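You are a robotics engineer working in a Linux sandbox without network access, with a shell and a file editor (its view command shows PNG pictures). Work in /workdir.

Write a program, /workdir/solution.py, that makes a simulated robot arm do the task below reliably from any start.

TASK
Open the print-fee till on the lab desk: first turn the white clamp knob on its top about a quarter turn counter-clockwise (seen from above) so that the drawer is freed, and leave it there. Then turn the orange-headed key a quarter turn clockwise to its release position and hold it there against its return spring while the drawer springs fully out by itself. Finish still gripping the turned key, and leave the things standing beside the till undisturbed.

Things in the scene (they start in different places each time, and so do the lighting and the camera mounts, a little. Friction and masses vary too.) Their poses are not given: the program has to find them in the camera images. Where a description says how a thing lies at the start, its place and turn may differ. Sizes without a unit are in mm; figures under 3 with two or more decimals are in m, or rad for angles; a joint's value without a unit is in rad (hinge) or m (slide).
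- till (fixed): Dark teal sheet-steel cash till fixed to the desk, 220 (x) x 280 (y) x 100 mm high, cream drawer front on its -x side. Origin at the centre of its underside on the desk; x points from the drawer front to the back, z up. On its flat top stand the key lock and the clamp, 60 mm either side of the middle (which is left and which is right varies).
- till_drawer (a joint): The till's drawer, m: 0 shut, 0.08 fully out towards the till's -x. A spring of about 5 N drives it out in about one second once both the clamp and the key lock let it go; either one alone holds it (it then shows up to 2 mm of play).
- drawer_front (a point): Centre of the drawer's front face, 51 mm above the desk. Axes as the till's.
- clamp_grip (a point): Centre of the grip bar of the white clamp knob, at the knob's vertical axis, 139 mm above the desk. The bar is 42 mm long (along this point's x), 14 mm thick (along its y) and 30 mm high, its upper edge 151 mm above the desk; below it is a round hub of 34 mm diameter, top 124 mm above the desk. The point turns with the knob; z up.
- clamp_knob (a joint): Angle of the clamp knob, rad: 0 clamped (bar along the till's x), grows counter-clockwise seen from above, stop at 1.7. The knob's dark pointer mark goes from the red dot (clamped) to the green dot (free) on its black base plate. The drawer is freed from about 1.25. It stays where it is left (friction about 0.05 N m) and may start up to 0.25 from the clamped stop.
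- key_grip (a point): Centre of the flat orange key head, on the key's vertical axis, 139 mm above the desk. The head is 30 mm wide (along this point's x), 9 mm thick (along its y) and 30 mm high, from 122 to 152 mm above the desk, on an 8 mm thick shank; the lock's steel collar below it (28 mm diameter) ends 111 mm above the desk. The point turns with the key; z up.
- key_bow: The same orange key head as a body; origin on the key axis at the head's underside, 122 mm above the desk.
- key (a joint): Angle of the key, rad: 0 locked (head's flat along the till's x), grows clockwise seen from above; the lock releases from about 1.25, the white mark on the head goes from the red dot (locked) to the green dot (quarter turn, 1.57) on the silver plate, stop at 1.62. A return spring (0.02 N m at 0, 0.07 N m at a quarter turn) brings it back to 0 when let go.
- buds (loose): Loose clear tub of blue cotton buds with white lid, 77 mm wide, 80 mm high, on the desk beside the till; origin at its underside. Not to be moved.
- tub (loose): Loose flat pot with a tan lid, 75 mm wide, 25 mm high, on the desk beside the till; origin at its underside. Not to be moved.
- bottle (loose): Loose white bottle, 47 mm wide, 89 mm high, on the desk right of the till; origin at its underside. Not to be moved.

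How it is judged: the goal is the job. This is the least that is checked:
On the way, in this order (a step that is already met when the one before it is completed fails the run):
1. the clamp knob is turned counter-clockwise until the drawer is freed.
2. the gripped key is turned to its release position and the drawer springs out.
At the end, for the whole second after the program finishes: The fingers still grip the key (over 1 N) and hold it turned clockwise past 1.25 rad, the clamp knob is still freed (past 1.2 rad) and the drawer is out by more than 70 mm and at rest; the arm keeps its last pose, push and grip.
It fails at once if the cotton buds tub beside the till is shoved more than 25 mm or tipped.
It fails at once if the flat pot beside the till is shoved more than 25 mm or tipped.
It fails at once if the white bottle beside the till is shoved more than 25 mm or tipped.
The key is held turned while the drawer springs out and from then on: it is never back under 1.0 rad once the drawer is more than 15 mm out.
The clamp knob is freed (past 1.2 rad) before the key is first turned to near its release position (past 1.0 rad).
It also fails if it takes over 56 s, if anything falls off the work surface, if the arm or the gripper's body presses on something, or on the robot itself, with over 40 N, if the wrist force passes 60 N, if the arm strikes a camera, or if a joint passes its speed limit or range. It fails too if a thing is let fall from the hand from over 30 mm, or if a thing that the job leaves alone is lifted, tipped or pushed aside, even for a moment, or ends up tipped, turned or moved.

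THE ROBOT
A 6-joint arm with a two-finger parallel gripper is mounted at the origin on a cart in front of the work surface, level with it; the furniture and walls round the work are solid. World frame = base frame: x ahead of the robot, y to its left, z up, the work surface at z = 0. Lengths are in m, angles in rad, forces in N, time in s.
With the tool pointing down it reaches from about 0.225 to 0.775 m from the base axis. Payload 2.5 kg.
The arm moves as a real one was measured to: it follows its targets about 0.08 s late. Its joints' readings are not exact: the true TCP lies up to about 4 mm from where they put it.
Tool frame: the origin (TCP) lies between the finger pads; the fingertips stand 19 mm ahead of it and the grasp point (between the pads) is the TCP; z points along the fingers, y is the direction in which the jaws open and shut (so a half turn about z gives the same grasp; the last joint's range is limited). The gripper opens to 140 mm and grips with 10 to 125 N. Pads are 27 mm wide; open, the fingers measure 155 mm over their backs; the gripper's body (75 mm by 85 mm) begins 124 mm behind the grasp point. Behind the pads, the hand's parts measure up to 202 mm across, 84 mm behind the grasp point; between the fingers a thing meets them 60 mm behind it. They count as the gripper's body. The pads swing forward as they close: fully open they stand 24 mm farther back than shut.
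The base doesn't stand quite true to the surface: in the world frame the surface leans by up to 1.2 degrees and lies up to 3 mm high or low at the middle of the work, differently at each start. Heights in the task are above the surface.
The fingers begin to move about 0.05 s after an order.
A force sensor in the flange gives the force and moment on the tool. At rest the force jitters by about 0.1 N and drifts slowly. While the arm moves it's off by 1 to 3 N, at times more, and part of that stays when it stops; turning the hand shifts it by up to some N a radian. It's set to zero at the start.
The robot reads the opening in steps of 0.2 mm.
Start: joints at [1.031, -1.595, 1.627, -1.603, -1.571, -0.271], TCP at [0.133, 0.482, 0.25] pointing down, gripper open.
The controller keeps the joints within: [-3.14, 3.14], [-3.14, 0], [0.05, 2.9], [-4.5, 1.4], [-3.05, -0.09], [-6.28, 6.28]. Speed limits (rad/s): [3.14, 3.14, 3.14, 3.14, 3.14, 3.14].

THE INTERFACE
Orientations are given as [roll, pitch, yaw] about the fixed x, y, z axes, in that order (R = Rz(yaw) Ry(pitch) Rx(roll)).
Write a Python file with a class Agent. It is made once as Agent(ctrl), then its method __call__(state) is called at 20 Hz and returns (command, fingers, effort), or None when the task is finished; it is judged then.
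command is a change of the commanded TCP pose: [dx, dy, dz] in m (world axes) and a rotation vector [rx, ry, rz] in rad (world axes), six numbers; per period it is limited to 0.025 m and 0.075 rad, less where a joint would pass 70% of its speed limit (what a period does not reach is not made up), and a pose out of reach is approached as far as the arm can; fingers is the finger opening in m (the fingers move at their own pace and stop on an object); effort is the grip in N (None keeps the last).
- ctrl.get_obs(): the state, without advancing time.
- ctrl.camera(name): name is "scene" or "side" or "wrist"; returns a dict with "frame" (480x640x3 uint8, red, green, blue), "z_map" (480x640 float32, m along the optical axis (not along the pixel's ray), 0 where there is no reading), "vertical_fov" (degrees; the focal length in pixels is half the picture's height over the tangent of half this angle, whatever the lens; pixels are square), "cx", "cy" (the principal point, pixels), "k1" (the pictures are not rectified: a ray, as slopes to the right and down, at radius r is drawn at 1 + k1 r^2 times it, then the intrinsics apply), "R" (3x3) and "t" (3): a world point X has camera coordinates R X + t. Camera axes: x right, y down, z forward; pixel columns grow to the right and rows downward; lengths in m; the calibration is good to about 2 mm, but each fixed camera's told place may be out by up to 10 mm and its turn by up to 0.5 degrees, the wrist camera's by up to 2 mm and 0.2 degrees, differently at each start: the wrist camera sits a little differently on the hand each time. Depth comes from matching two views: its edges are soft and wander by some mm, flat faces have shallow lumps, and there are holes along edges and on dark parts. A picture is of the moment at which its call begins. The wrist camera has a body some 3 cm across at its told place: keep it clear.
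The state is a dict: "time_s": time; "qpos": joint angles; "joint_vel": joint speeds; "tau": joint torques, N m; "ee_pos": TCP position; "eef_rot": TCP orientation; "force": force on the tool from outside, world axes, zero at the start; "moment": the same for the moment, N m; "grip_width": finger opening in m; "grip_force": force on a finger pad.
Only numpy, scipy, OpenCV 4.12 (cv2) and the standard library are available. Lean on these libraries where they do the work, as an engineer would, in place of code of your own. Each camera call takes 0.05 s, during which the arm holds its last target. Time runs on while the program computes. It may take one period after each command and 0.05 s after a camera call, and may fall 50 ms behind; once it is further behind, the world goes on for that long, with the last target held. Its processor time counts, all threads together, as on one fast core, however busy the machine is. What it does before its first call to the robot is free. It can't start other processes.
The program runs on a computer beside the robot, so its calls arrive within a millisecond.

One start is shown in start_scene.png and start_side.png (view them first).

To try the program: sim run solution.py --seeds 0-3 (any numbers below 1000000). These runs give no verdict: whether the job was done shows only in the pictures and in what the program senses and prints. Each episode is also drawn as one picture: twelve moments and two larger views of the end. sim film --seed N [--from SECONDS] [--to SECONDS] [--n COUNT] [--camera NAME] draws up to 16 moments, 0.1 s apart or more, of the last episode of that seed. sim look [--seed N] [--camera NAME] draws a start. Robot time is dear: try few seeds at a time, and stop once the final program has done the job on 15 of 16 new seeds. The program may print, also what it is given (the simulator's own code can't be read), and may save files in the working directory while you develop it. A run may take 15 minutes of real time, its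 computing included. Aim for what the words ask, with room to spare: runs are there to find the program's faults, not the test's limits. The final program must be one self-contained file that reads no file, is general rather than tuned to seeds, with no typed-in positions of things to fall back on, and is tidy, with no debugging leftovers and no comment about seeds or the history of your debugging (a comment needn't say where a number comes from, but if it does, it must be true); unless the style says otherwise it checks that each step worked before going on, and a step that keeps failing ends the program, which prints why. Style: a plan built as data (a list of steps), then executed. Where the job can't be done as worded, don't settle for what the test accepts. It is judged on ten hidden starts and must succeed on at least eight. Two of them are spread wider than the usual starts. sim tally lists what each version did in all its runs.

View /workdir/start_scene.png

View /workdir/start_side.png

```bash
cd /workdir; ls -la; sim --help; sim run --help; python3 -c "import cv2,scipy;print(cv2.__version__)"; nproc
```

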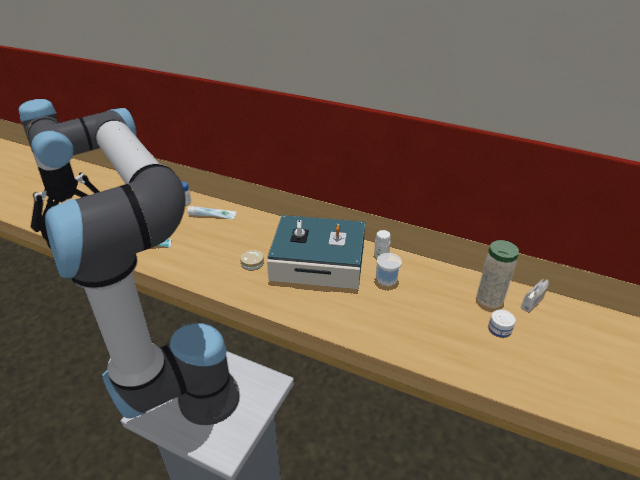

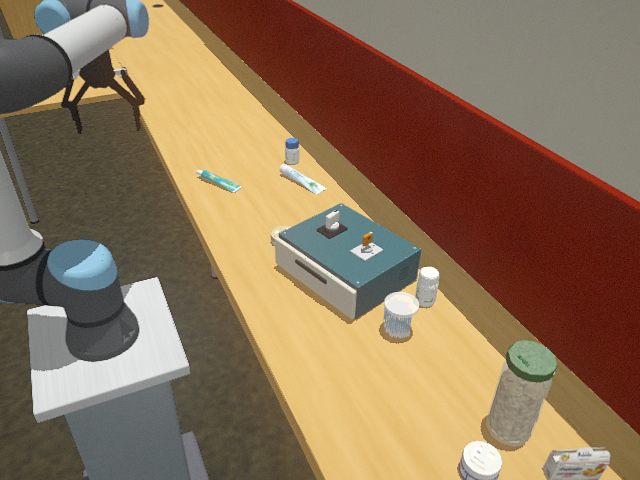

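```text
total 872
drwxr-xr-x  3 agent agent   4096 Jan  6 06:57 .
drwxr-xr-x 23 root  root    4096 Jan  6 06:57 ..
drwxr-xr-x  2 agent agent   4096 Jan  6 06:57 pics
-rw-r--r--  1 agent agent 364809 Jan  1  1970 start_scene.png
-rw-r--r--  1 agent agent 510656 Jan  1  1970 start_side.png
usage: sim [-h] {run,look,film,tally} ...

positional arguments:
  {run,look,film,tally}

options:
  -h, --help            show this help message and exit
usage: sim run [-h] [--seeds SEEDS] [--film] program

positional arguments:
  program

options:
  -h, --help     show this help message and exit
  --seeds SEEDS
  --film
4.12.0
4
```

```bash
cd /workdir; sim look --help; sim film --help; for s in 1 2 3 4 5 6; do sim look --seed $s --camera side; done; sim look --seed 1 --camera wrist; ls pics
cat > probe.py <<'E'
import numpy as np, pickle,time
class Agent:
    def __init__(s,c): s.c=c
    def __call__(s,st):
        d={n:s.c.camera(n) for n in('scene','side','wrist')}
        d['st']=st
        print(st)
        for n in('scene','side','wrist'): print(n,{k:v for k,v in d[n].items() if k not in('frame','z_map')})
        pickle.dump(d,open('p_%d.pkl'%int(time.time()*10),'wb'))
        return None
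E
sim run probe.py --seeds 0; ls
```

```text
usage: sim look [-h] [--seed SEED] [--camera CAMERA]

options:
  -h, --help       show this help message and exit
  --seed SEED
  --camera CAMERA
usage: sim film [-h] [--seed SEED] [--from START] [--to STOP] [--n N]
                [--camera CAMERA]

options:
  -h, --help       show this help message and exit
  --seed SEED
  --from START
  --to STOP
  --n N
  --camera CAMERA
picture: /workdir/pics/look_1.png
picture: /workdir/pics/look_2.png
picture: /workdir/pics/look_3.png
picture: /workdir/pics/look_4.png
picture: /workdir/pics/look_5.png
picture: /workdir/pics/look_6.png
picture: /workdir/pics/look_7.png
look_1.png
look_2.png
look_3.png
look_4.png
look_5.png
look_6.png
look_7.png
seed 0: ran (1.45 s)
  peaks (forces smoothed over 0.04 s; joint_speed as a share of its limit): {'wrist_N': 0.04, 'joint_speed': 0.0}
  printed:
    {'time_s': 0.0, 'qpos': array([ 1.030692, -1.5945  ,  1.6272  , -1.6035  , -1.5708  , -0.271308]), 'joint_vel': array([ 0.00105502, -0.00077735, -0.00263133, -0.00018847, -0.00235565,
            0.00039263]), 'tau': array([ 4.70300362e-02, -2.29716692e+01, -2.36802167e+01, -2.68216124e+00,
           -9.69815381e-03,  2.12034162e-02]), 'ee_pos': array([0.13278718, 0.48205391, 0.25019886]), 'eef_rot': array([ 3.14158813e+00, -2.55445470e-06,  1.30200000e+00]), 'force': array([0., 0., 0.]), 'moment': array([-4.76335004e-05, -6.70218568e-04,  4.05422182e-04]), 'grip_force': 0.0, 'grip_width': 0.14007}
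    scene {'vertical_fov': 49.87945887260623, 'cx': 311.60652197335025, 'cy': 247.54641177225386, 'k1': -0.0715917516043979, 'R': array([[ 0.44274971, -0.89577001, -0.03960779],
           [-0.57428922, -0.24937468, -0.77974622],
           [ 0.6885961 ,  0.36797874, -0.62484163]]), 't': array([-0.26313214,  0.3716726 ,  1.28793555])}
    side {'vertical_fov': 46.28123106430909, 'cx': 324.3136389311947, 'cy': 237.62437550228609, 'k1': 0.006321990902319938, 'R': array([[ 0.87183302, -0.48894673, -0.02895308],
           [-0.30451659, -0.49478239, -0.81391648],
           [ 0.38363632,  0.71841596, -0.58026001]]), 't': array([-0.47437228,  0.23019587,  1.22717142])}
    wrist {'vertical_fov': 65.694147129984, 'cx': 333.05880500731416, 'cy': 242.33263182042896, 'k1': -0.053246185532974936, 'R': array([[ 9.64138792e-01, -2.65396876e-01, -9.42659243e-04],
           [-2.56884153e-01, -9.34094292e-01,  2.47948354e-01],
           [-6.66852511e-02, -2.38814472e-01, -9.68772793e-01]]), 't': array([-8.01483747e-05,  4.51500216e-01,  5.85554548e-01])}
1 run
p_17992187189.pkl
pics
probe.py
start_scene.png
start_side.png
```

```bash
cd /workdir; python3 -c "
import cv2,numpy as np
im=[cv2.imread('pics/look_%d.png'%i) for i in range(1,7)]
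print(im[0].shape)
cv2.imwrite('m.png',np.vstack([np.hstack(im[:3]),np.hstack(im[3:])]))"
```

View /workdir/m.png

View /workdir/pics/look_7.png

```text
(480, 640, 3)
```

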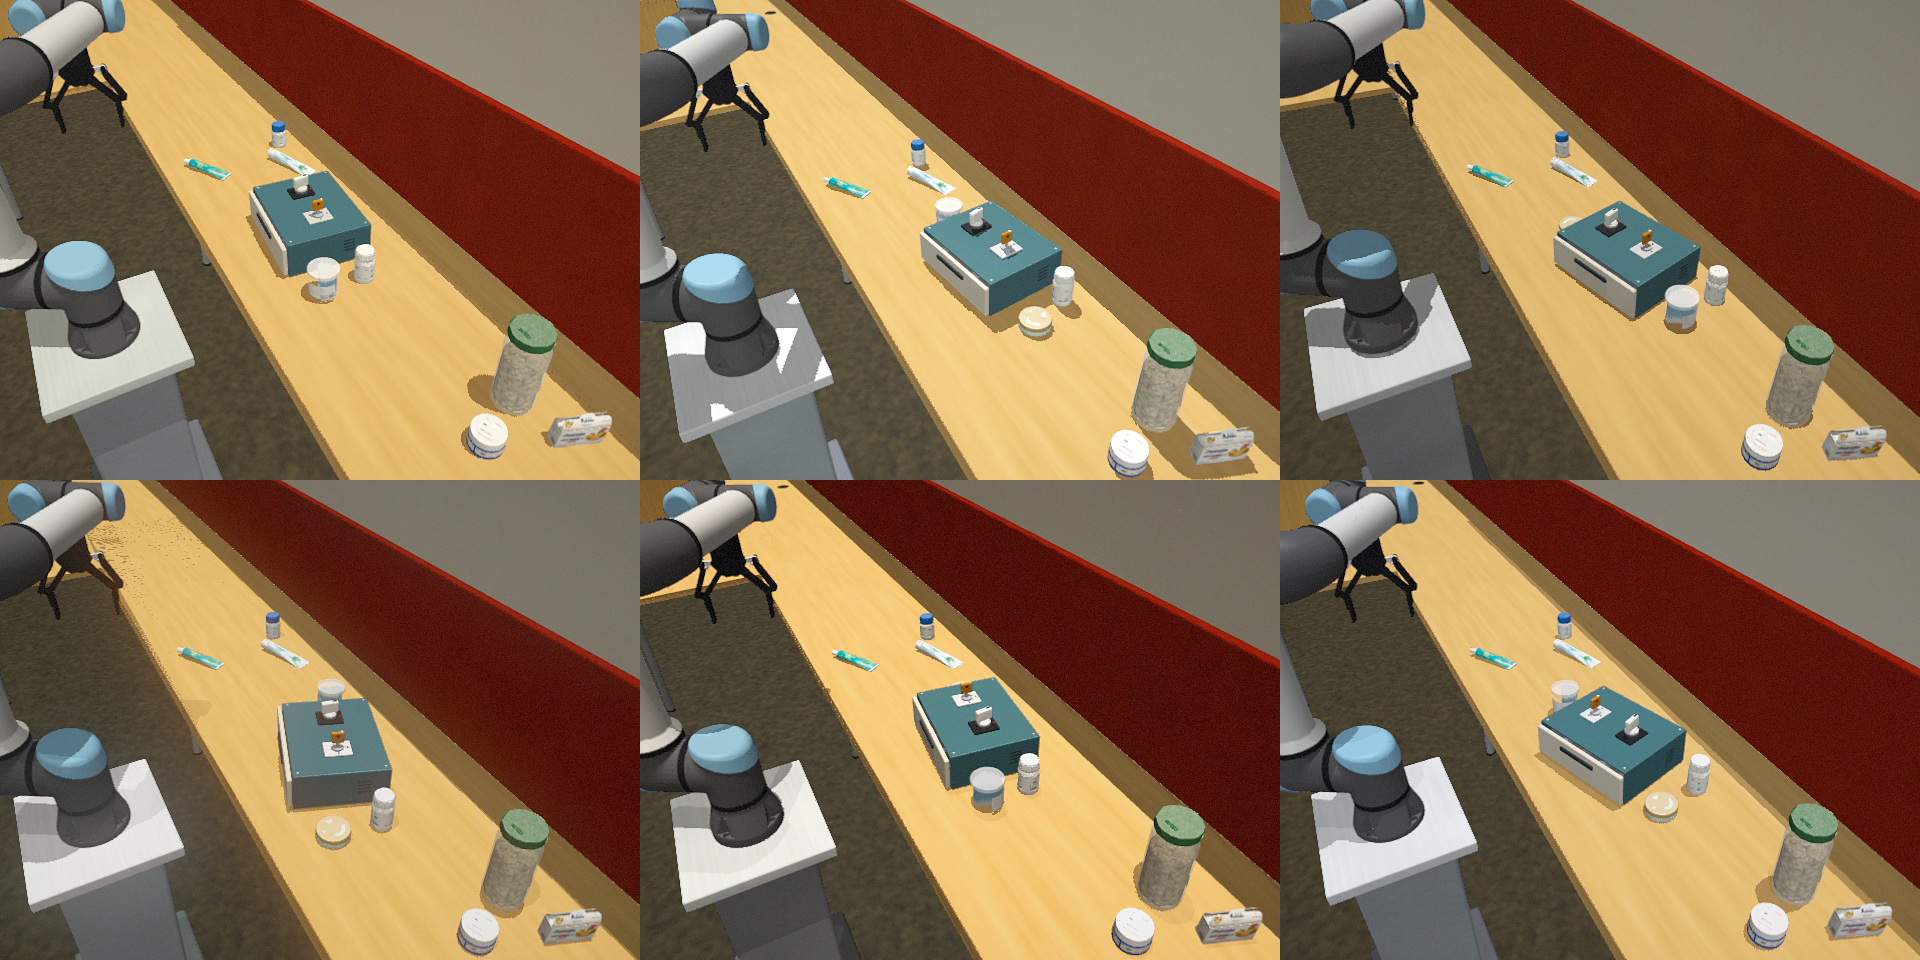

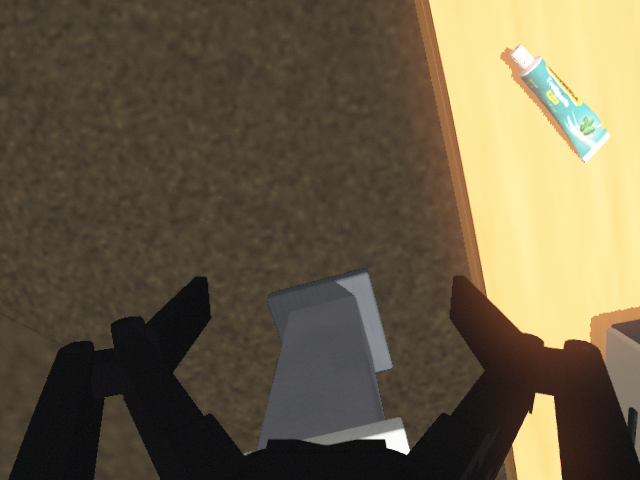

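```bash
cd /workdir; cat > lib.py <<'E'
import numpy as np, cv2
def cloud(c):
    h,w=c['z_map'].shape
    f=h/2/np.tan(np.radians(c['vertical_fov'])/2)
    u,v=np.meshgrid(np.arange(w),np.arange(h))
    d=np.stack([(u-c['cx'])/f,(v-c['cy'])/f],-1); s=d.copy()
    for _ in range(4): s=d/(1+c['k1']*(s*s).sum(-1,keepdims=True))
    ray=np.concatenate([s,np.ones((h,w,1))],-1)@c['R']
    o=-c['R'].T@c['t']
    return o+ray*c['z_map'][...,None],ray,o
E
python3 -c "
from lib import *
import pickle,glob
d=pickle.load(open(glob.glob('p_*.pkl')[0],'rb'))
out=[]
for n in('scene','side'):
    c=d[n];P,_,o=cloud(c);print(o)
    hsv=cv2.cvtColor(c['frame'],cv2.COLOR_RGB2HSV)
    ok=c['z_map']>0
    m=ok&(hsv[...,0]>80)&(hsv[...,0]<105)&(hsv[...,1]>70)&(abs(P[...,2]-.1)<.02)&(P[...,0]>.25)
    print(m.sum(),np.median(hsv[m],0),np.percentile(P[m],[1,25,50,75,99],axis=0),cv2.minAreaRect(P[m][:,:2].astype('f')))
    r=ok&((hsv[...,0]<6)|(hsv[...,0]>175))&(hsv[...,1]>150)
    print('wall',np.percentile(P[r],[1,50,99],axis=0))
    out.append(cv2.applyColorMap((np.clip(P[...,2]/.2+.1,0,1)*255*ok).astype('u1'),cv2.COLORMAP_JET))
cv2.imwrite('m.png',np.hstack(out))
"
```

View /workdir/m.png

```text
[-0.55691815 -0.61695304  1.08414397]
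2018 [ 96.  76. 114.] [[ 0.5103622  -0.1824176   0.08854757]
 [ 0.5627093  -0.1379691   0.1002748 ]
 [ 0.62734266 -0.07314652  0.10368284]
 [ 0.66978867 -0.02961417  0.10680706]
 [ 0.72492728  0.08194393  0.11510275]] ((0.6174497604370117, -0.04241907596588135), (0.28150397539138794, 0.23503977060317993), 85.39899444580078)
wall [[ 0.76286267 -0.89021011  0.11393548]
 [ 0.77458817 -0.15520454  0.32246644]
 [ 0.79126861  1.55499367  0.48029669]]
[ 0.01288435 -0.99966544  0.88570418]
5286 [ 94. 100. 129.] [[ 0.48606555 -0.18276071  0.08157519]
 [ 0.53032407 -0.14220382  0.09419075]
 [ 0.57728811 -0.06861983  0.09708344]
 [ 0.65451326  0.00128401  0.0993863 ]
 [ 0.71139792  0.10700178  0.10523292]] ((0.6204805970191956, 0.20650604367256165), (0.7876498103141785, 0.23064057528972626), 86.22490692138672)
wall [[ 0.76381164 -0.66177197  0.10686293]
 [ 0.77147689 -0.22528824  0.29713313]
 [ 0.78739886  1.7375235   0.46319327]]
```

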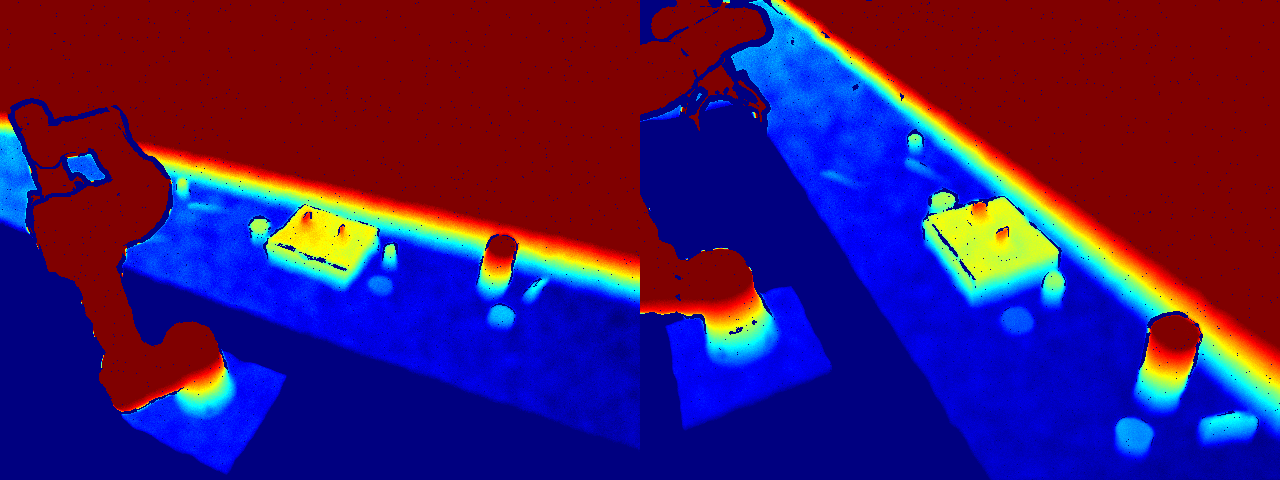

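```bash
cd /workdir; rm p_*.pkl; cat > probe.py <<'E'
import numpy as np, pickle,time,cv2
from scipy.spatial.transform import Rotation as Rot
from scipy import ndimage
E
tail -n +2 lib.py >> probe.py; cat >> probe.py <<'E'
class Agent:
    def __init__(s,c): s.c=c; s.g=s.run(); s.w=.14
    def __call__(s,st):
        s.st=st
        d=next(s.g,None)
        return None if d is None else (d,s.w,20)
    def move(s,p,yaw,T):
        p0=s.p.copy();y0=s.y;n=int(T*20)
        for i in range(1,n+1):
            a=.5-.5*np.cos(np.pi*i/n)
            q=p0+(p-p0)*a;y=y0+(yaw-y0)*a
            d=np.r_[q-s.p,0,0,y-s.y];s.p=q;s.y=y
            yield d
        for i in range(8): yield np.zeros(6)
        print(s.st['time_s'],s.st['ee_pos']-p,s.st['eef_rot'],yaw,s.st['force'],s.st['qpos'])
    def run(s):
        s.p=s.st['ee_pos'].copy();s.y=s.st['eef_rot'][2]
        d={n:s.c.camera(n) for n in('scene','side')}
        c=d['side'];P,_,o=cloud(c)
        hsv=cv2.cvtColor(c['frame'],cv2.COLOR_RGB2HSV)
        m=(c['z_map']>0)&(hsv[...,0]>80)&(hsv[...,0]<105)&(hsv[...,1]>50)&(abs(P[...,2]-.1)<.02)&(P[...,0]>.25)
        l,n=ndimage.label(m);m=l==1+np.argmax(np.bincount(l.ravel())[1:])
        (x,y),(a,b),t=cv2.minAreaRect(P[m][:,:2].astype('f'))
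        t=(np.radians(t)+np.pi/4)%(np.pi/2)-np.pi/4
        print(x,y,a,b,t)
        yield from s.move(np.array([x+.02,y,.28]),np.pi+t,3)
        d['top']=s.c.camera('wrist');d['top_st']=s.st
        s.w=.07
        for k,sg in(('L',1),('R',-1)):
            yield from s.move(np.array([x-sg*.06*np.sin(t),y+sg*.06*np.cos(t),.2]),np.pi+t,1.2)
            d[k]=s.c.camera('wrist');d[k+'_st']=s.st
        pickle.dump(d,open('p_%d.pkl'%int(time.time()*10),'wb'))
E
sim run probe.py --seeds 1,4,6; python3 -c "
from lib import *
import pickle,glob
rows=[];r2=[]
for f in sorted(glob.glob('p_*.pkl')):
    d=pickle.load(open(f,'rb'))
    rows.append(np.hstack([d[k]['frame'][...,::-1] for k in('top','L','R')]))
    r2.append(np.hstack([cv2.applyColorMap((np.clip((cloud(d[k])[0][...,2]-.08)/.09,0,1)*255*(d[k]['z_map']>0)).astype('u1'),cv2.COLORMAP_JET) for k in('top','L','R')]))
cv2.imwrite('m.png',np.vstack(rows));cv2.imwrite('m2.png',np.vstack(r2))
"
```

View /workdir/m.png

View /workdir/m2.png

```text
seed 1: ran (8.15 s)
  peaks (forces smoothed over 0.04 s; joint_speed as a share of its limit): {'wrist_N': 0.55, 'joint_speed': 0.5}
  printed:
    0.5640400052070618 0.09330163151025772 0.3052199184894562 0.21910449862480164 -0.08031561215460936
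    3.5 [ 4.61643370e-06 -8.27669929e-07 -6.65267968e-08] [3.14158429e+00 3.58824400e-06 3.06127200e+00] 3.0612770414351838 [ 0.44026366  9.54562272 -0.03456845] [-0.07014  -1.369692  1.304772 -1.50588  -1.570788 -3.131412]
    5.15 [ 1.62511377e-07  1.31045675e-06 -3.10386919e-06] [ 3.14158533e+00 -9.21822153e-06  3.06127200e+00] 3.0612770414351838 [0.71911159 8.93120902 0.84068563] [ 0.033444 -1.368336  1.507704 -1.710156 -1.570788 -3.027828]
    6.8 [ 1.69706328e-06 -3.22197214e-06 -3.73245680e-06] [ 3.14158353e+00 -7.44117531e-06  3.06127200e+00] 3.0612770414351838 [ 0.70096904  9.2917603  -0.24601076] [-0.181716 -1.43748   1.589508 -1.722816 -1.570788 -3.242988]
seed 4: ran (8.15 s)
  peaks (forces smoothed over 0.04 s; joint_speed as a share of its limit): {'wrist_N': 0.56, 'joint_speed': 0.53}
  printed:
    0.5497512221336365 -0.07303564250469208 0.2983567714691162 0.21964195370674133 -0.35015335222999955
    3.5 [ 1.55341201e-06 -2.30764246e-06 -3.16872444e-06] [ 3.14158422e+00 -8.21963941e-06  2.79142800e+00] 2.7914393013597936 [ 5.97080554 -0.73074868  0.17538853] [-0.362952 -1.412016  1.355328 -1.5141   -1.570788 -3.15438 ]
    5.15 [ 5.33855333e-07  4.66038263e-06 -9.20656805e-06] [ 3.14158606e+00 -2.09528339e-05  2.79144000e+00] 2.7914393013597936 [ 5.95687642 -0.93104733  0.49456763] [-0.266292 -1.412688  1.56078  -1.718868 -1.570788 -3.057732]
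    6.8 [ 2.02673802e-06  6.60869761e-07 -1.51511764e-06] [ 3.14158326e+00 -7.10030635e-06  2.79144000e+00] 2.7914393013597936 [ 5.88570411 -0.9077822   0.35467715] [-0.488352 -1.474584  1.631268 -1.727472 -1.570788 -3.279792]
seed 6: ran (8.15 s)
  peaks (forces smoothed over 0.04 s; joint_speed as a share of its limit): {'wrist_N': 0.57, 'joint_speed': 0.61}
  printed:
    0.5544720888137817 -0.027517855167388916 0.24236798286437988 0.3129095435142517 0.3037875844936657
    3.5 [ 1.00290733e-07 -3.48306609e-06  9.46796220e-07] [-3.14158756e+00  1.02479038e-06 -2.83779331e+00] 3.445380238083459 [-6.70245803 -5.55955048  0.13125955] [-0.28302  -1.410252  1.353252 -1.5138   -1.5708   -3.728412]
    5.15 [-3.55870276e-06  3.70842490e-06  1.12302854e-06] [ 3.14158711e+00  7.21821019e-06 -2.83779331e+00] 3.445380238083459 [-7.31874421 -5.17109195 -0.33093894] [-0.196668 -1.492428  1.650816 -1.729188 -1.570788 -3.64206 ]
    6.8 [-3.86447592e-06 -6.90626753e-06 -3.37291224e-06] [ 3.14159023e+00 -8.77352050e-06 -2.83779331e+00] 3.445380238083459 [-7.59355698 -5.50535755 -0.49035544] [-0.380724 -1.393344  1.537884 -1.715328 -1.5708   -3.826116]
seed 1 drawn, picture: /workdir/pics/film_4_1.png
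seed 4 drawn, picture: /workdir/pics/film_4_4.png
seed 6 drawn, picture: /workdir/pics/film_4_6.png
3 run
```

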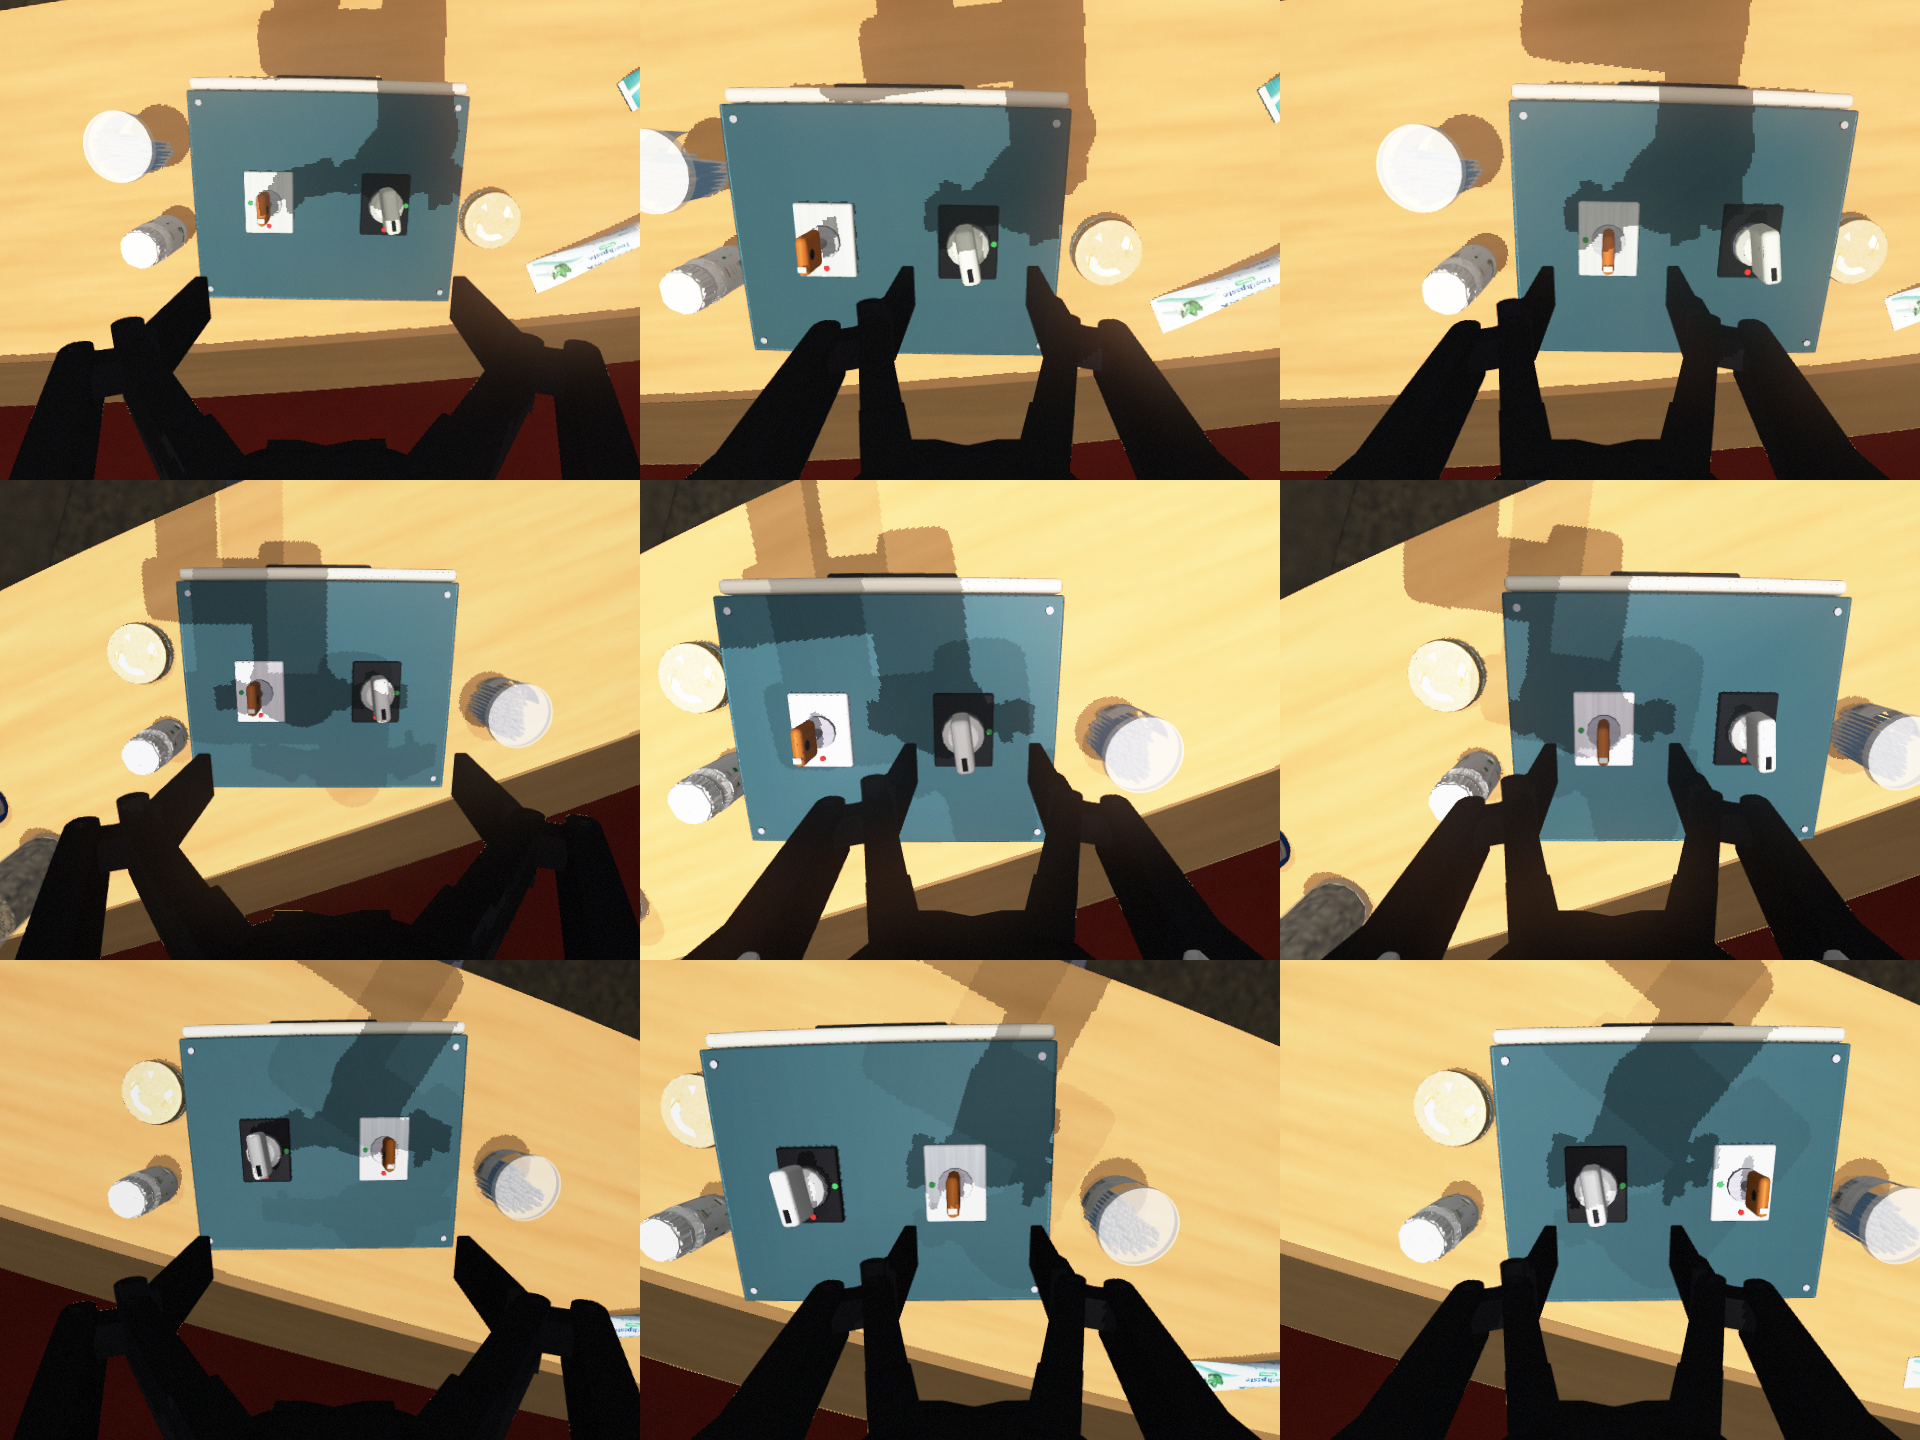

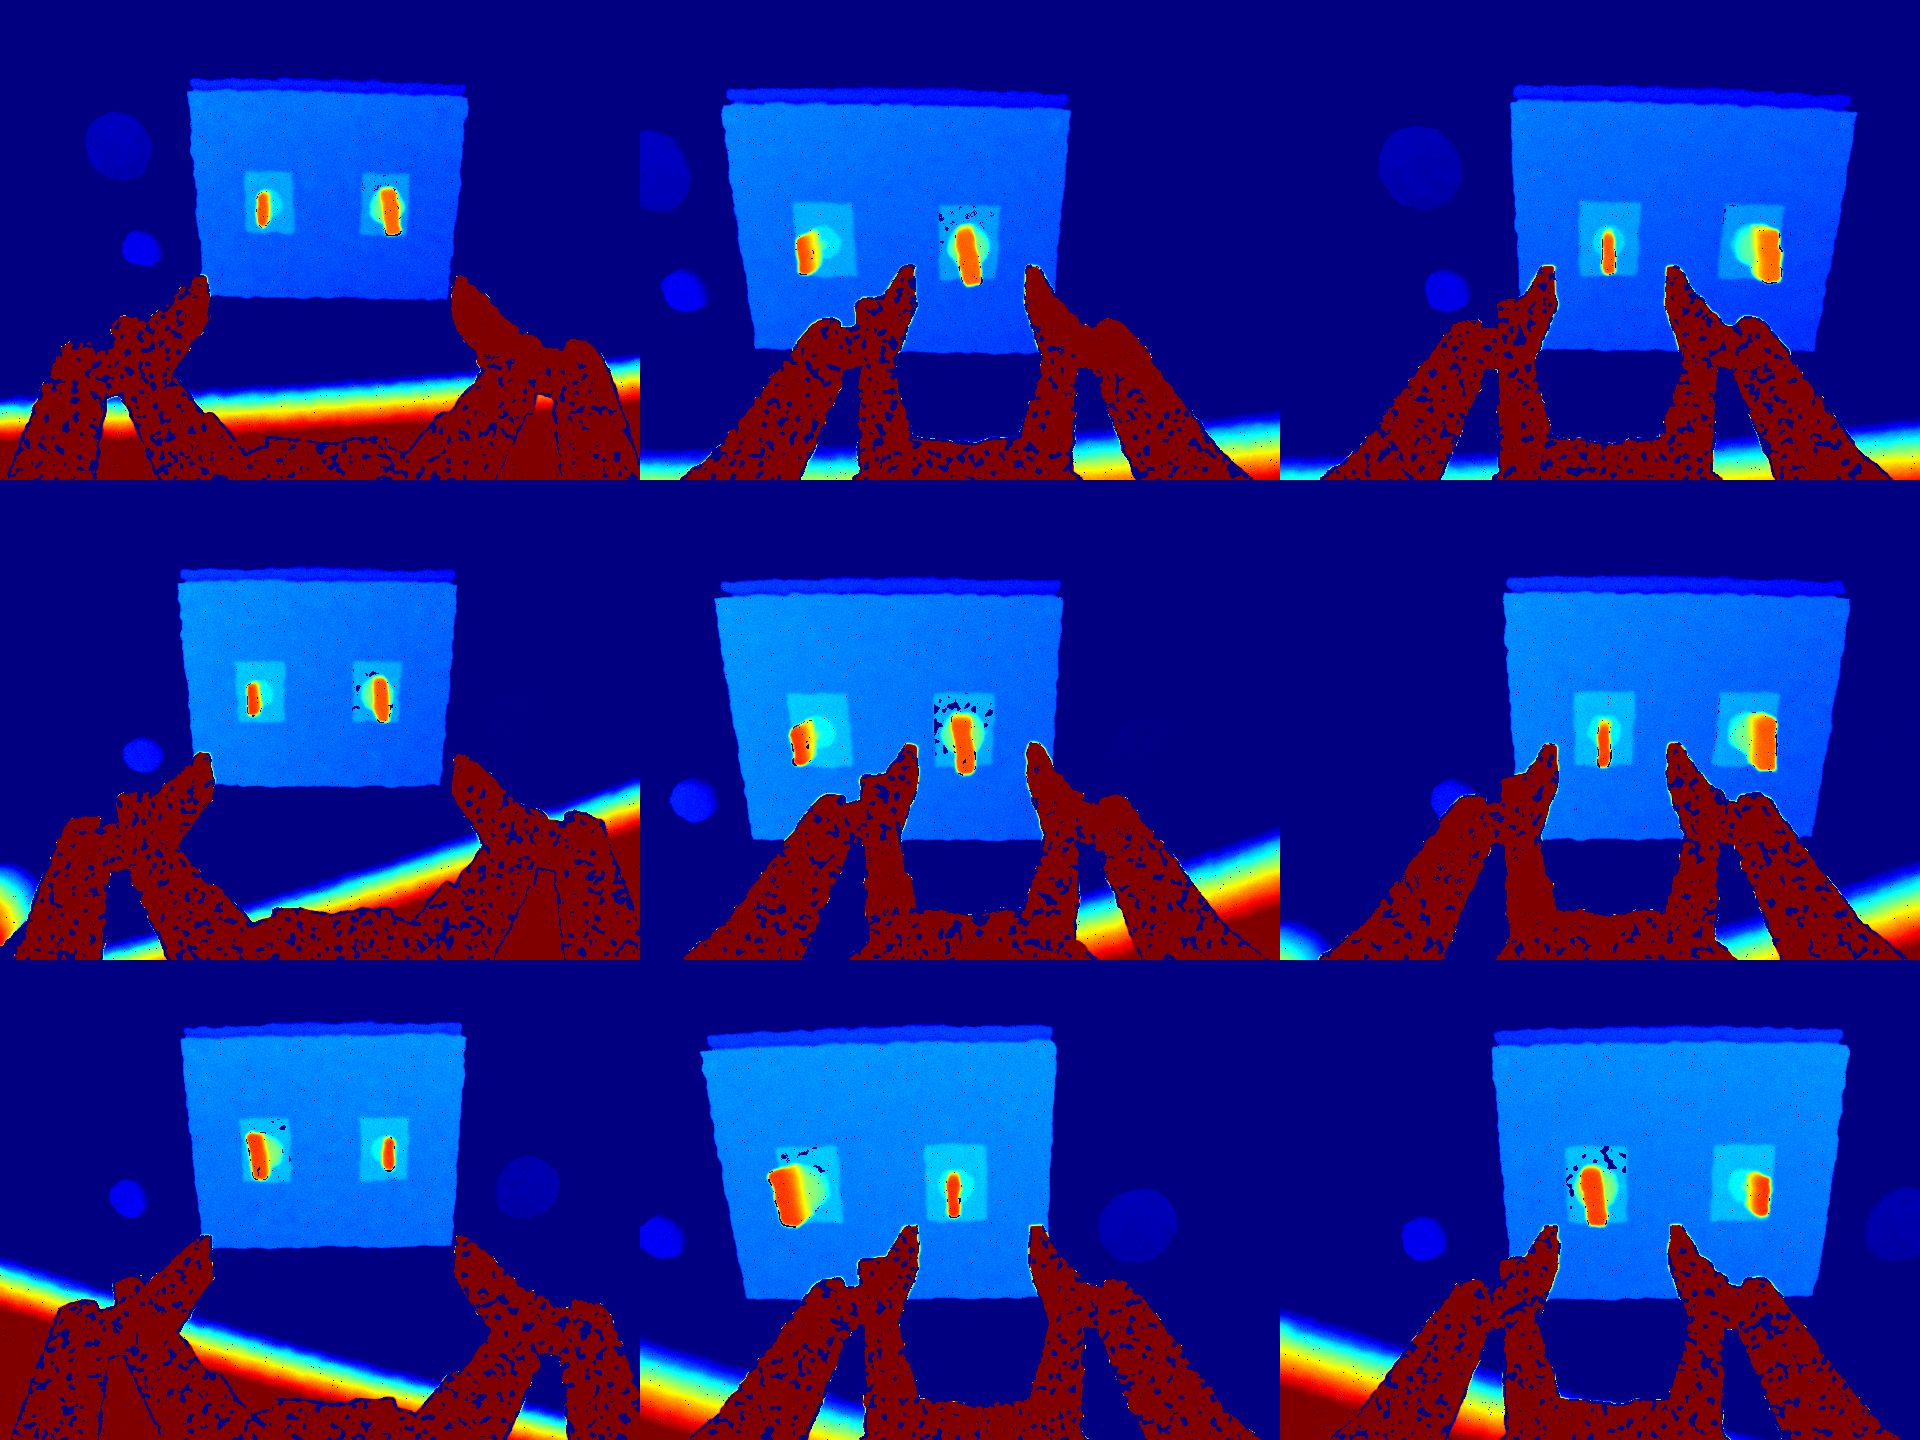

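```bash
cd /workdir; cat > solution.py <<'E'
"""Open the till: free the clamp knob, then turn the key and hold it while the drawer springs out.

The fixed cameras find the till roughly; the wrist camera measures it and its two controls.
The job is the list PLAN: each step is some actions, a check, and a way back before another try.
"""
from dataclasses import dataclass

import cv2
import numpy as np
from scipy import ndimage
from scipy.spatial.transform import Rotation

PERIOD = 0.05
TRIES = 3
TIME_LIMIT = 54.0

# The till. Heights are above its top face.
TILL_SIZE = np.array([0.220, 0.280])
TILL_HEIGHT = 0.100
CONTROL_OFFSET = 0.060
HEAD_TOP = 0.0515
KNOB_FREE = 1.40
DRAWER_OUT = 0.070
DRAWER_STARTED = 0.010

# Heights of the TCP above the till's top face.
SURVEY_HEIGHT = 0.180
HOVER_HEIGHT = 0.100
GRIP_HEIGHT = 0.050         # leaves the fingertips 7 mm above the knob's hub

WIDE_OPEN = 0.140
OPEN = 0.060
GRIP_FORCE = 25.0

# The hand gives way to side loads while it holds a control.
GIVE_DEADBAND = 3.0         # N
GIVE_GAIN = 2e-5            # m per N per period
GIVE_MAX = 4e-4             # m per period
BUMP_FORCE = 15.0
JAM_FORCE = 35.0
STOP_TORQUE = 0.6

FIXED_CAMERAS = ("side", "scene")


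@dataclass(frozen=True)
class Control:
    name: str
    length: float
    thickness: float
    goal: float             # counter-clockwise from the till's x


KNOB = Control("knob", 0.042, 0.014, 1.57)
KEY = Control("key", 0.030, 0.009, -1.56)


@dataclass(frozen=True)
class Step:
    """Actions, check and recovery are (Agent method name, arguments...) tuples."""
    name: str
    actions: list
    check: tuple
    recovery: list


PLAN = [
    Step("find the till",
         actions=[("spot_till",)],
         check=("till_in_reach",),
         recovery=[("wait", 0.3)]),
    Step("measure the till",
         actions=[("survey_till",)],
         check=("controls_in_place",),
         recovery=[("wait", 0.3)]),
    Step("free the clamp",
         actions=[("inspect", KNOB), ("descend", KNOB), ("grip", KNOB), ("turn", KNOB),
                  ("let_go",), ("inspect", KNOB)],
         check=("knob_is_free",),
         recovery=[("let_go",)]),
    Step("grip the key",
         actions=[("inspect", KEY), ("descend", KEY), ("grip", KEY)],
         check=("holding", KEY),
         recovery=[("let_go",)]),
    Step("turn the key and hold it",
         actions=[("turn", KEY), ("wait", 2.0), ("holding", KEY)],
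         check=("drawer_is_out",),
         recovery=[("regrip_key_if_drawer_shut",)]),
]


class StepFailed(Exception):
    pass


def require(condition, why):
    if not condition:
        raise StepFailed(why)


def wrap_half_turn(angle, centre):
    """The direction of an unsigned line, given as the angle nearest to centre."""
    return (angle - centre + np.pi / 2) % np.pi - np.pi / 2 + centre


# ---------------------------------------------------------------- perception

class View:
    """One picture as world points, with colours."""

    def __init__(self, shot):
        depth = shot["z_map"]
        rows, cols = depth.shape
        focal = rows / 2 / np.tan(np.radians(shot["vertical_fov"]) / 2)
        matrix = np.array([[focal, 0, shot["cx"]], [0, focal, shot["cy"]], [0, 0, 1]])
        self.valid = depth > 0
        pixels = np.argwhere(self.valid)[:, None, ::-1].astype(np.float32)
        slopes = cv2.undistortPoints(pixels, matrix, np.array([shot["k1"], 0, 0, 0]))[:, 0]
        local = np.c_[slopes, np.ones(len(slopes))] * depth[self.valid, None]
        self.eye = -shot["R"].T @ shot["t"]
        self.points = np.full((rows, cols, 3), np.nan)
        self.points[self.valid] = local @ shot["R"] + self.eye
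        hue, saturation, _ = cv2.split(cv2.cvtColor(shot["frame"], cv2.COLOR_RGB2HSV))
        self.teal = (hue > 78) & (hue < 110) & (saturation > 30)
        self.orange = (hue > 4) & (hue < 28) & (saturation > 120)


@dataclass
class Till:
    """The till's axes, at the centre of its top face."""
    origin: np.ndarray
    axes: np.ndarray

    def to_local(self, points):
        return (points - self.origin) @ self.axes

    def to_world(self, point):
        return self.origin + self.axes @ point


@dataclass
class Head:
    """The top of a control, in the till's frame."""
    xy: np.ndarray
    angle: float
    length: float
    orange: float


def largest_blob(mask):
    labels, count = ndimage.label(mask)
    require(count > 0, "nothing in view where it was expected")
    return labels == 1 + np.argmax(np.bincount(labels.ravel())[1:])


def till_from_top(points, normal, tolerance):
    """Fit the till's outline to points of its top face. The drawer faces the robot."""
    require(len(points) > 300, "too little of the till's top is in view")
    corners = cv2.boxPoints(cv2.minAreaRect(points[:, :2].astype(np.float32))).astype(float)
    short, long = sorted((corners[1] - corners[0], corners[2] - corners[1]), key=np.linalg.norm)
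    size = np.linalg.norm([short, long], axis=1)
    require(np.all(abs(size - TILL_SIZE) < tolerance),
            f"the teal top measures {size.round(3)} m, unlike the till")
    centre, mean = corners.mean(0), points.mean(0)
    height = mean[2] - normal[:2] @ (centre - mean[:2]) / normal[2]
    x_axis = np.r_[short, 0] * np.sign(short @ centre)
    x_axis -= normal * (normal @ x_axis)
    x_axis /= np.linalg.norm(x_axis)
    return Till(np.r_[centre, height], np.c_[x_axis, np.cross(normal, x_axis), normal])


def teal_top(view):
    return largest_blob(view.teal & (abs(view.points[..., 2] - TILL_HEIGHT) < 0.025))


def rough_till(view):
    return till_from_top(view.points[teal_top(view)], np.array([0.0, 0.0, 1.0]), 0.05)


def exact_till(view):
    points = view.points[teal_top(view)]
    require(len(points) > 3000, "too little of the till's top is in view")
    inliers = points
    for band in (0.006, 0.003, 0.002):
        mean = inliers.mean(0)
        normal = np.linalg.eigh(np.cov(inliers.T))[1][:, 0]
        inliers = points[abs((points - mean) @ normal) < band]
        require(len(inliers) > 2000, "the teal top is not flat")
    normal = normal * np.sign(normal[2])
    top = largest_blob(abs((view.points - mean) @ normal) < 0.003)
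    return till_from_top(view.points[top], normal, 0.02)


def find_head(view, till, near):
    """Measure the control whose top is near the given place on the till."""
    local = till.to_local(view.points)
    mask = (np.linalg.norm(local[..., :2] - near, axis=-1) < 0.04) & (abs(local[..., 2] - HEAD_TOP) < 0.007)
    mask = largest_blob(mask)
    require(mask.sum() > 60, "a control is not visible on the till's top")
    xy = local[mask][:, :2]
    spread, directions = np.linalg.eigh(np.cov(xy.T))
    low, high = np.percentile(xy @ directions, [2, 98], axis=0)
    return Head(xy=directions @ (low + high) / 2,
                angle=np.arctan2(directions[1, 1], directions[0, 1]),
                length=np.sqrt(12 * spread[1]),
                orange=view.orange[mask].mean())


def drawer_front(view, till):
    """The till-frame x of the drawer's front face, or None if this view does not show it."""
    x, y, z = till.to_local(view.points[view.valid]).T
    x = x[(x > -0.25) & (x < -0.08) & (abs(y) < 0.11) & (z > -0.075) & (z < -0.015)]
    if len(x) < 150:
        return None
    return np.median(x[x < np.percentile(x, 10) + 0.02])


# ---------------------------------------------------------------- the agent

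class Agent:
    """Actions are generators that yield one arm command per period."""

    def __init__(self, ctrl):
        self.ctrl = ctrl
        self.state = ctrl.get_obs()
        self.position = np.array(self.state["ee_pos"], float)
        self.rotation = Rotation.from_euler("xyz", self.state["eef_rot"])
        self.opening = WIDE_OPEN
        self.force_zero = np.zeros(3)
        self.moment_zero = np.zeros(3)
        self.start_views = {}
        self.till = None
        self.heads = {}
        self.program = self.execute(PLAN)

    def __call__(self, state):
        self.state = state
        if state["time_s"] > TIME_LIMIT:
            print("Stopped: out of time.")
            return None
        command = next(self.program, None)
        return None if command is None else (command, self.opening, GRIP_FORCE)

    def execute(self, plan):
        for step in plan:
            for attempt in range(1, TRIES + 1):
                try:
                    yield from self.perform((step.recovery if attempt > 1 else []) + step.actions + [step.check])
                    break
                except StepFailed as why:
                    print(f"'{step.name}' failed on try {attempt}: {why}")
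            else:
                print(f"Stopped: could not {step.name}.")
                return
        print("Done: the clamp is free, the key is held turned and the drawer is out.")

    def perform(self, calls):
        for name, *args in calls:
            yield from getattr(self, name)(*args) or ()

    # ---- motion

    def command(self, position, rotation):
        delta = np.r_[position - self.position, (rotation * self.rotation.inv()).as_rotvec()]
        self.position, self.rotation = position, rotation
        return delta

    def wait(self, seconds):
        for _ in range(round(seconds / PERIOD)):
            yield np.zeros(6)

    def hand_rotation(self, angle):
        """Square to the till, pads along angle, the wrist camera on the drawer's side at angle 0."""
        return Rotation.from_matrix(self.till.axes) * Rotation.from_euler("xyz", [np.pi, 0, np.pi + angle])

    def hand_angle(self):
        x_axis = self.till.axes.T @ self.rotation.apply([-1, 0, 0])
        return np.arctan2(x_axis[1], x_axis[0])

    @staticmethod
    def ramp(seconds):
        """Smooth progress from 0 to 1, one value per period."""
        count = int(np.ceil(seconds / PERIOD))
        return (1 - np.cos(np.pi * np.arange(1, count + 1) / count)) / 2

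    def move(self, xy, height, angle, speed=0.2, guarded=False):
        """Go straight to a pose given in the till's frame, and settle."""
        start, facing = self.position, self.rotation
        shift = self.till.to_world(np.r_[xy, height]) - start
        swing = (self.hand_rotation(angle) * facing.inv()).as_rotvec()
        seconds = max(np.linalg.norm(shift) / speed, np.linalg.norm(swing) / 0.8, 0.4)
        for share in self.ramp(seconds):
            yield self.command(start + share * shift, Rotation.from_rotvec(share * swing) * facing)
            require(not guarded or np.linalg.norm(self.load()) < BUMP_FORCE, "the fingers bumped into something")
        yield from self.wait(0.3)
        miss = np.linalg.norm(self.state["ee_pos"] - self.position)
        if miss > 0.003:
            self.position = np.array(self.state["ee_pos"], float)
            self.rotation = Rotation.from_euler("xyz", self.state["eef_rot"])
            raise StepFailed(f"the arm stopped {1000 * miss:.0f} mm from its target")

    def zero_sensor(self):
        self.force_zero = np.array(self.state["force"])
        self.moment_zero = np.array(self.state["moment"])

    def load(self):
        return self.state["force"] - self.force_zero

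    def give_way(self, rotation):
        """One command that takes the given rotation and drifts with any side load."""
        load = self.load() * [1, 1, 0]
        size = np.linalg.norm(load)
        drift = np.clip(GIVE_GAIN * (size - GIVE_DEADBAND), 0, GIVE_MAX) * load / max(size, 1e-6)
        return self.command(self.position + drift, rotation)

    # ---- actions

    def look(self, camera):
        return View(self.ctrl.camera(camera))

    def spot_till(self):
        self.start_views = {camera: self.look(camera) for camera in FIXED_CAMERAS}
        reasons = []
        for camera, view in self.start_views.items():
            try:
                self.till = rough_till(view)
                return
            except StepFailed as why:
                reasons.append(f"{camera} camera: {why}")
        raise StepFailed("; ".join(reasons))

    def survey_till(self):
        yield from self.move([0.02, 0], SURVEY_HEIGHT, 0)
        view = self.look("wrist")
        self.till = exact_till(view)
        heads = [find_head(view, self.till, [0, side * CONTROL_OFFSET]) for side in (1, -1)]
        self.heads[KNOB], self.heads[KEY] = sorted(heads, key=lambda head: head.orange)

    def inspect(self, control):
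        """Hover over a control and measure it from close by."""
        self.opening = OPEN
        yield from self.move(self.heads[control].xy, HOVER_HEIGHT, 0)
        head = find_head(self.look("wrist"), self.till, self.heads[control].xy)
        require(abs(head.length - control.length) < 0.008,
                f"the {control.name} measures {1000 * head.length:.0f} mm, unlike its description")
        head.angle = wrap_half_turn(head.angle, control.goal / 2)
        self.heads[control] = head

    def descend(self, control):
        head = self.heads[control]
        yield from self.move(head.xy, HOVER_HEIGHT, head.angle)
        self.zero_sensor()
        yield from self.move(head.xy, GRIP_HEIGHT, head.angle, speed=0.04, guarded=True)

    def grip(self, control):
        """Close slowly, letting the control centre the hand between the pads."""
        self.zero_sensor()
        while self.opening > 0:
            near = self.opening < control.thickness + 0.014
            self.opening = max(self.opening - (0.001 if near else 0.003), 0)
            yield self.give_way(self.rotation)
        for _ in range(10):
            yield self.give_way(self.rotation)

    def turn(self, control):
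        """Turn a gripped control to its goal, or to its stop if that comes first."""
        self.holding(control)
        start = self.hand_angle()
        sweep = control.goal - start
        for share in self.ramp(max(abs(sweep) / 0.55, 0.4)):
            angle = start + share * sweep
            yield self.give_way(self.hand_rotation(angle))
            require(np.linalg.norm(self.load()) < JAM_FORCE, f"the {control.name} loads the wrist too much")
            if abs(self.state["moment"][2] - self.moment_zero[2]) > STOP_TORQUE:
                require(abs(control.goal - angle) < 0.15, f"the {control.name} jammed at {angle:.2f} rad")
                break
        for _ in range(6):
            yield self.give_way(self.rotation)

    def let_go(self):
        """Open the fingers and rise straight up."""
        self.opening = OPEN
        yield from self.wait(0.7)
        require(self.state["grip_width"] > OPEN - 0.015, "the fingers did not open")
        yield from self.move(self.till.to_local(self.position)[:2], HOVER_HEIGHT, self.hand_angle(), speed=0.08)

    def regrip_key_if_drawer_shut(self):
        """Once the drawer has started to move, the key must stay turned."""
        if self.drawer_travel() < DRAWER_STARTED:
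            start = self.hand_angle()
            for share in self.ramp(2.0):
                yield self.give_way(self.hand_rotation((1 - share) * start))
            yield from self.perform([("let_go",), ("inspect", KEY), ("descend", KEY), ("grip", KEY)])

    # ---- checks

    def till_in_reach(self):
        distance = np.linalg.norm(self.till.origin[:2])
        require(0.28 < distance < 0.76, f"the till is {distance:.2f} m from the base, out of reach")

    def controls_in_place(self):
        knob, key = self.heads[KNOB], self.heads[KEY]
        require(key.orange > knob.orange + 0.2, "cannot tell the orange key from the white knob")
        gap = np.linalg.norm(knob.xy - key.xy)
        require(abs(gap - 2 * CONTROL_OFFSET) < 0.01, f"the controls are {1000 * gap:.0f} mm apart")

    def holding(self, control):
        width, force = self.state["grip_width"], self.state["grip_force"]
        require(abs(width - control.thickness) < 0.004 and force > 5,
                f"no grip on the {control.name} ({1000 * width:.1f} mm, {force:.1f} N)")

    def knob_is_free(self):
        angle = self.heads[KNOB].angle
        require(angle > KNOB_FREE, f"the knob is only at {angle:.2f} rad")
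        print(f"The knob is at {angle:.2f} rad.")

    def drawer_travel(self):
        """How far the drawer's front has moved since the start, by the first camera that sees it."""
        for camera, start_view in self.start_views.items():
            before, now = (drawer_front(view, self.till) for view in (start_view, self.look(camera)))
            if before is not None and now is not None:
                return before - now
        raise StepFailed("no camera sees the drawer")

    def drawer_is_out(self):
        travel = self.drawer_travel()
        require(travel > DRAWER_OUT, f"the drawer is only {1000 * travel:.0f} mm out")
        print(f"The drawer is {1000 * travel:.0f} mm out.")
E
cat > off.py <<'E'
from solution import *
import pickle,glob,time
np.set_printoptions(precision=4,suppress=True)
for f in sorted(glob.glob('p_*.pkl')):
    d=pickle.load(open(f,'rb'))
    t=time.time();V={k:View(d[k]) for k in('side','scene','top','L','R')};print(f,time.time()-t)
    for k in('side','scene'):
        T=rough_till(V[k]);print(k,T.origin,np.arctan2(T.axes[1,0],T.axes[0,0]))
    T=exact_till(V['top']);print(T.origin,np.arctan2(T.axes[1,0],T.axes[0,0]),T.axes[:,2])
    for k in('side','scene'):print(drawer_front(V[k],T))
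    for k,s in(('top',1),('L',1),('top',-1),('R',-1)):
        h=find_head(V[k],T,[0,s*.06]);print(k,h.xy,'%.3f %.4f %.2f'%(wrap_half_turn(h.angle,0),h.length,h.orange))
    for k in('top','L','R'):
        st=d[k+'_st'];print(Rotation.from_euler('xyz',st['eef_rot']).inv().apply(V[k].eye-st['ee_pos']))
E
python3 off.py
```

```text
p_17992187875.pkl 0.2525901794433594
side [0.563  0.0935 0.092 ] -0.11931723340306308
scene [0.5712 0.1034 0.098 ] -0.10314758176082317
[0.5565 0.0882 0.0994] -0.10183376579884565 [0.0184 0.0094 0.9998]
-0.11791648964900597
-0.11679527134244905
top [-0.0001  0.06  ] 0.176 0.0408 0.00
L [-0.0004  0.0615] 0.188 0.0395 0.00
top [-0.     -0.0582] -0.047 0.0271 0.83
R [-0.0007 -0.058 ] 0.038 0.0274 0.83
[ 0.0826  0.0004 -0.2051]
[ 0.0826  0.0004 -0.2051]
[ 0.0826  0.0004 -0.2051]
p_17992187879.pkl 0.22643399238586426
side [ 0.552  -0.0704  0.0995] -0.35432963989440147
scene [ 0.5555 -0.068   0.1014] -0.3578148066339077
[ 0.5473 -0.0818  0.1015] -0.3568861559311801 [0.0154 0.0111 0.9998]
-0.1230156650064003
-0.1304915792157469
top [-0.001   0.0597] 0.113 0.0369 0.00
L [-0.0015  0.0615] 0.122 0.0404 0.00
top [-0.0009 -0.0588] 0.034 0.0262 0.86
R [-0.0008 -0.0588] 0.007 0.0280 0.79
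[ 0.0826  0.0004 -0.2051]
[ 0.0826  0.0004 -0.2051]
[ 0.0826  0.0004 -0.2051]
p_17992187881.pkl 0.18903565406799316
side [ 0.557  -0.0256  0.1039] 0.31431703042891806
scene [ 0.5611 -0.0279  0.109 ] 0.3208532748483843
[ 0.5373 -0.0483  0.1023] 0.31775634710456785 [0.0164 0.0039 0.9999]
-0.11080132897642572
-0.11605982322117603
top [-0.0005  0.0591] 0.003 0.0251 0.88
L [0.0004 0.0607] -0.000 0.0280 0.86
top [ 0.     -0.0597] 0.107 0.0387 0.00
R [-0.0004 -0.0589] 0.126 0.0388 0.00
[ 0.0826  0.0004 -0.2051]
[ 0.0826  0.0004 -0.2051]
[ 0.0826  0.0004 -0.2051]
```

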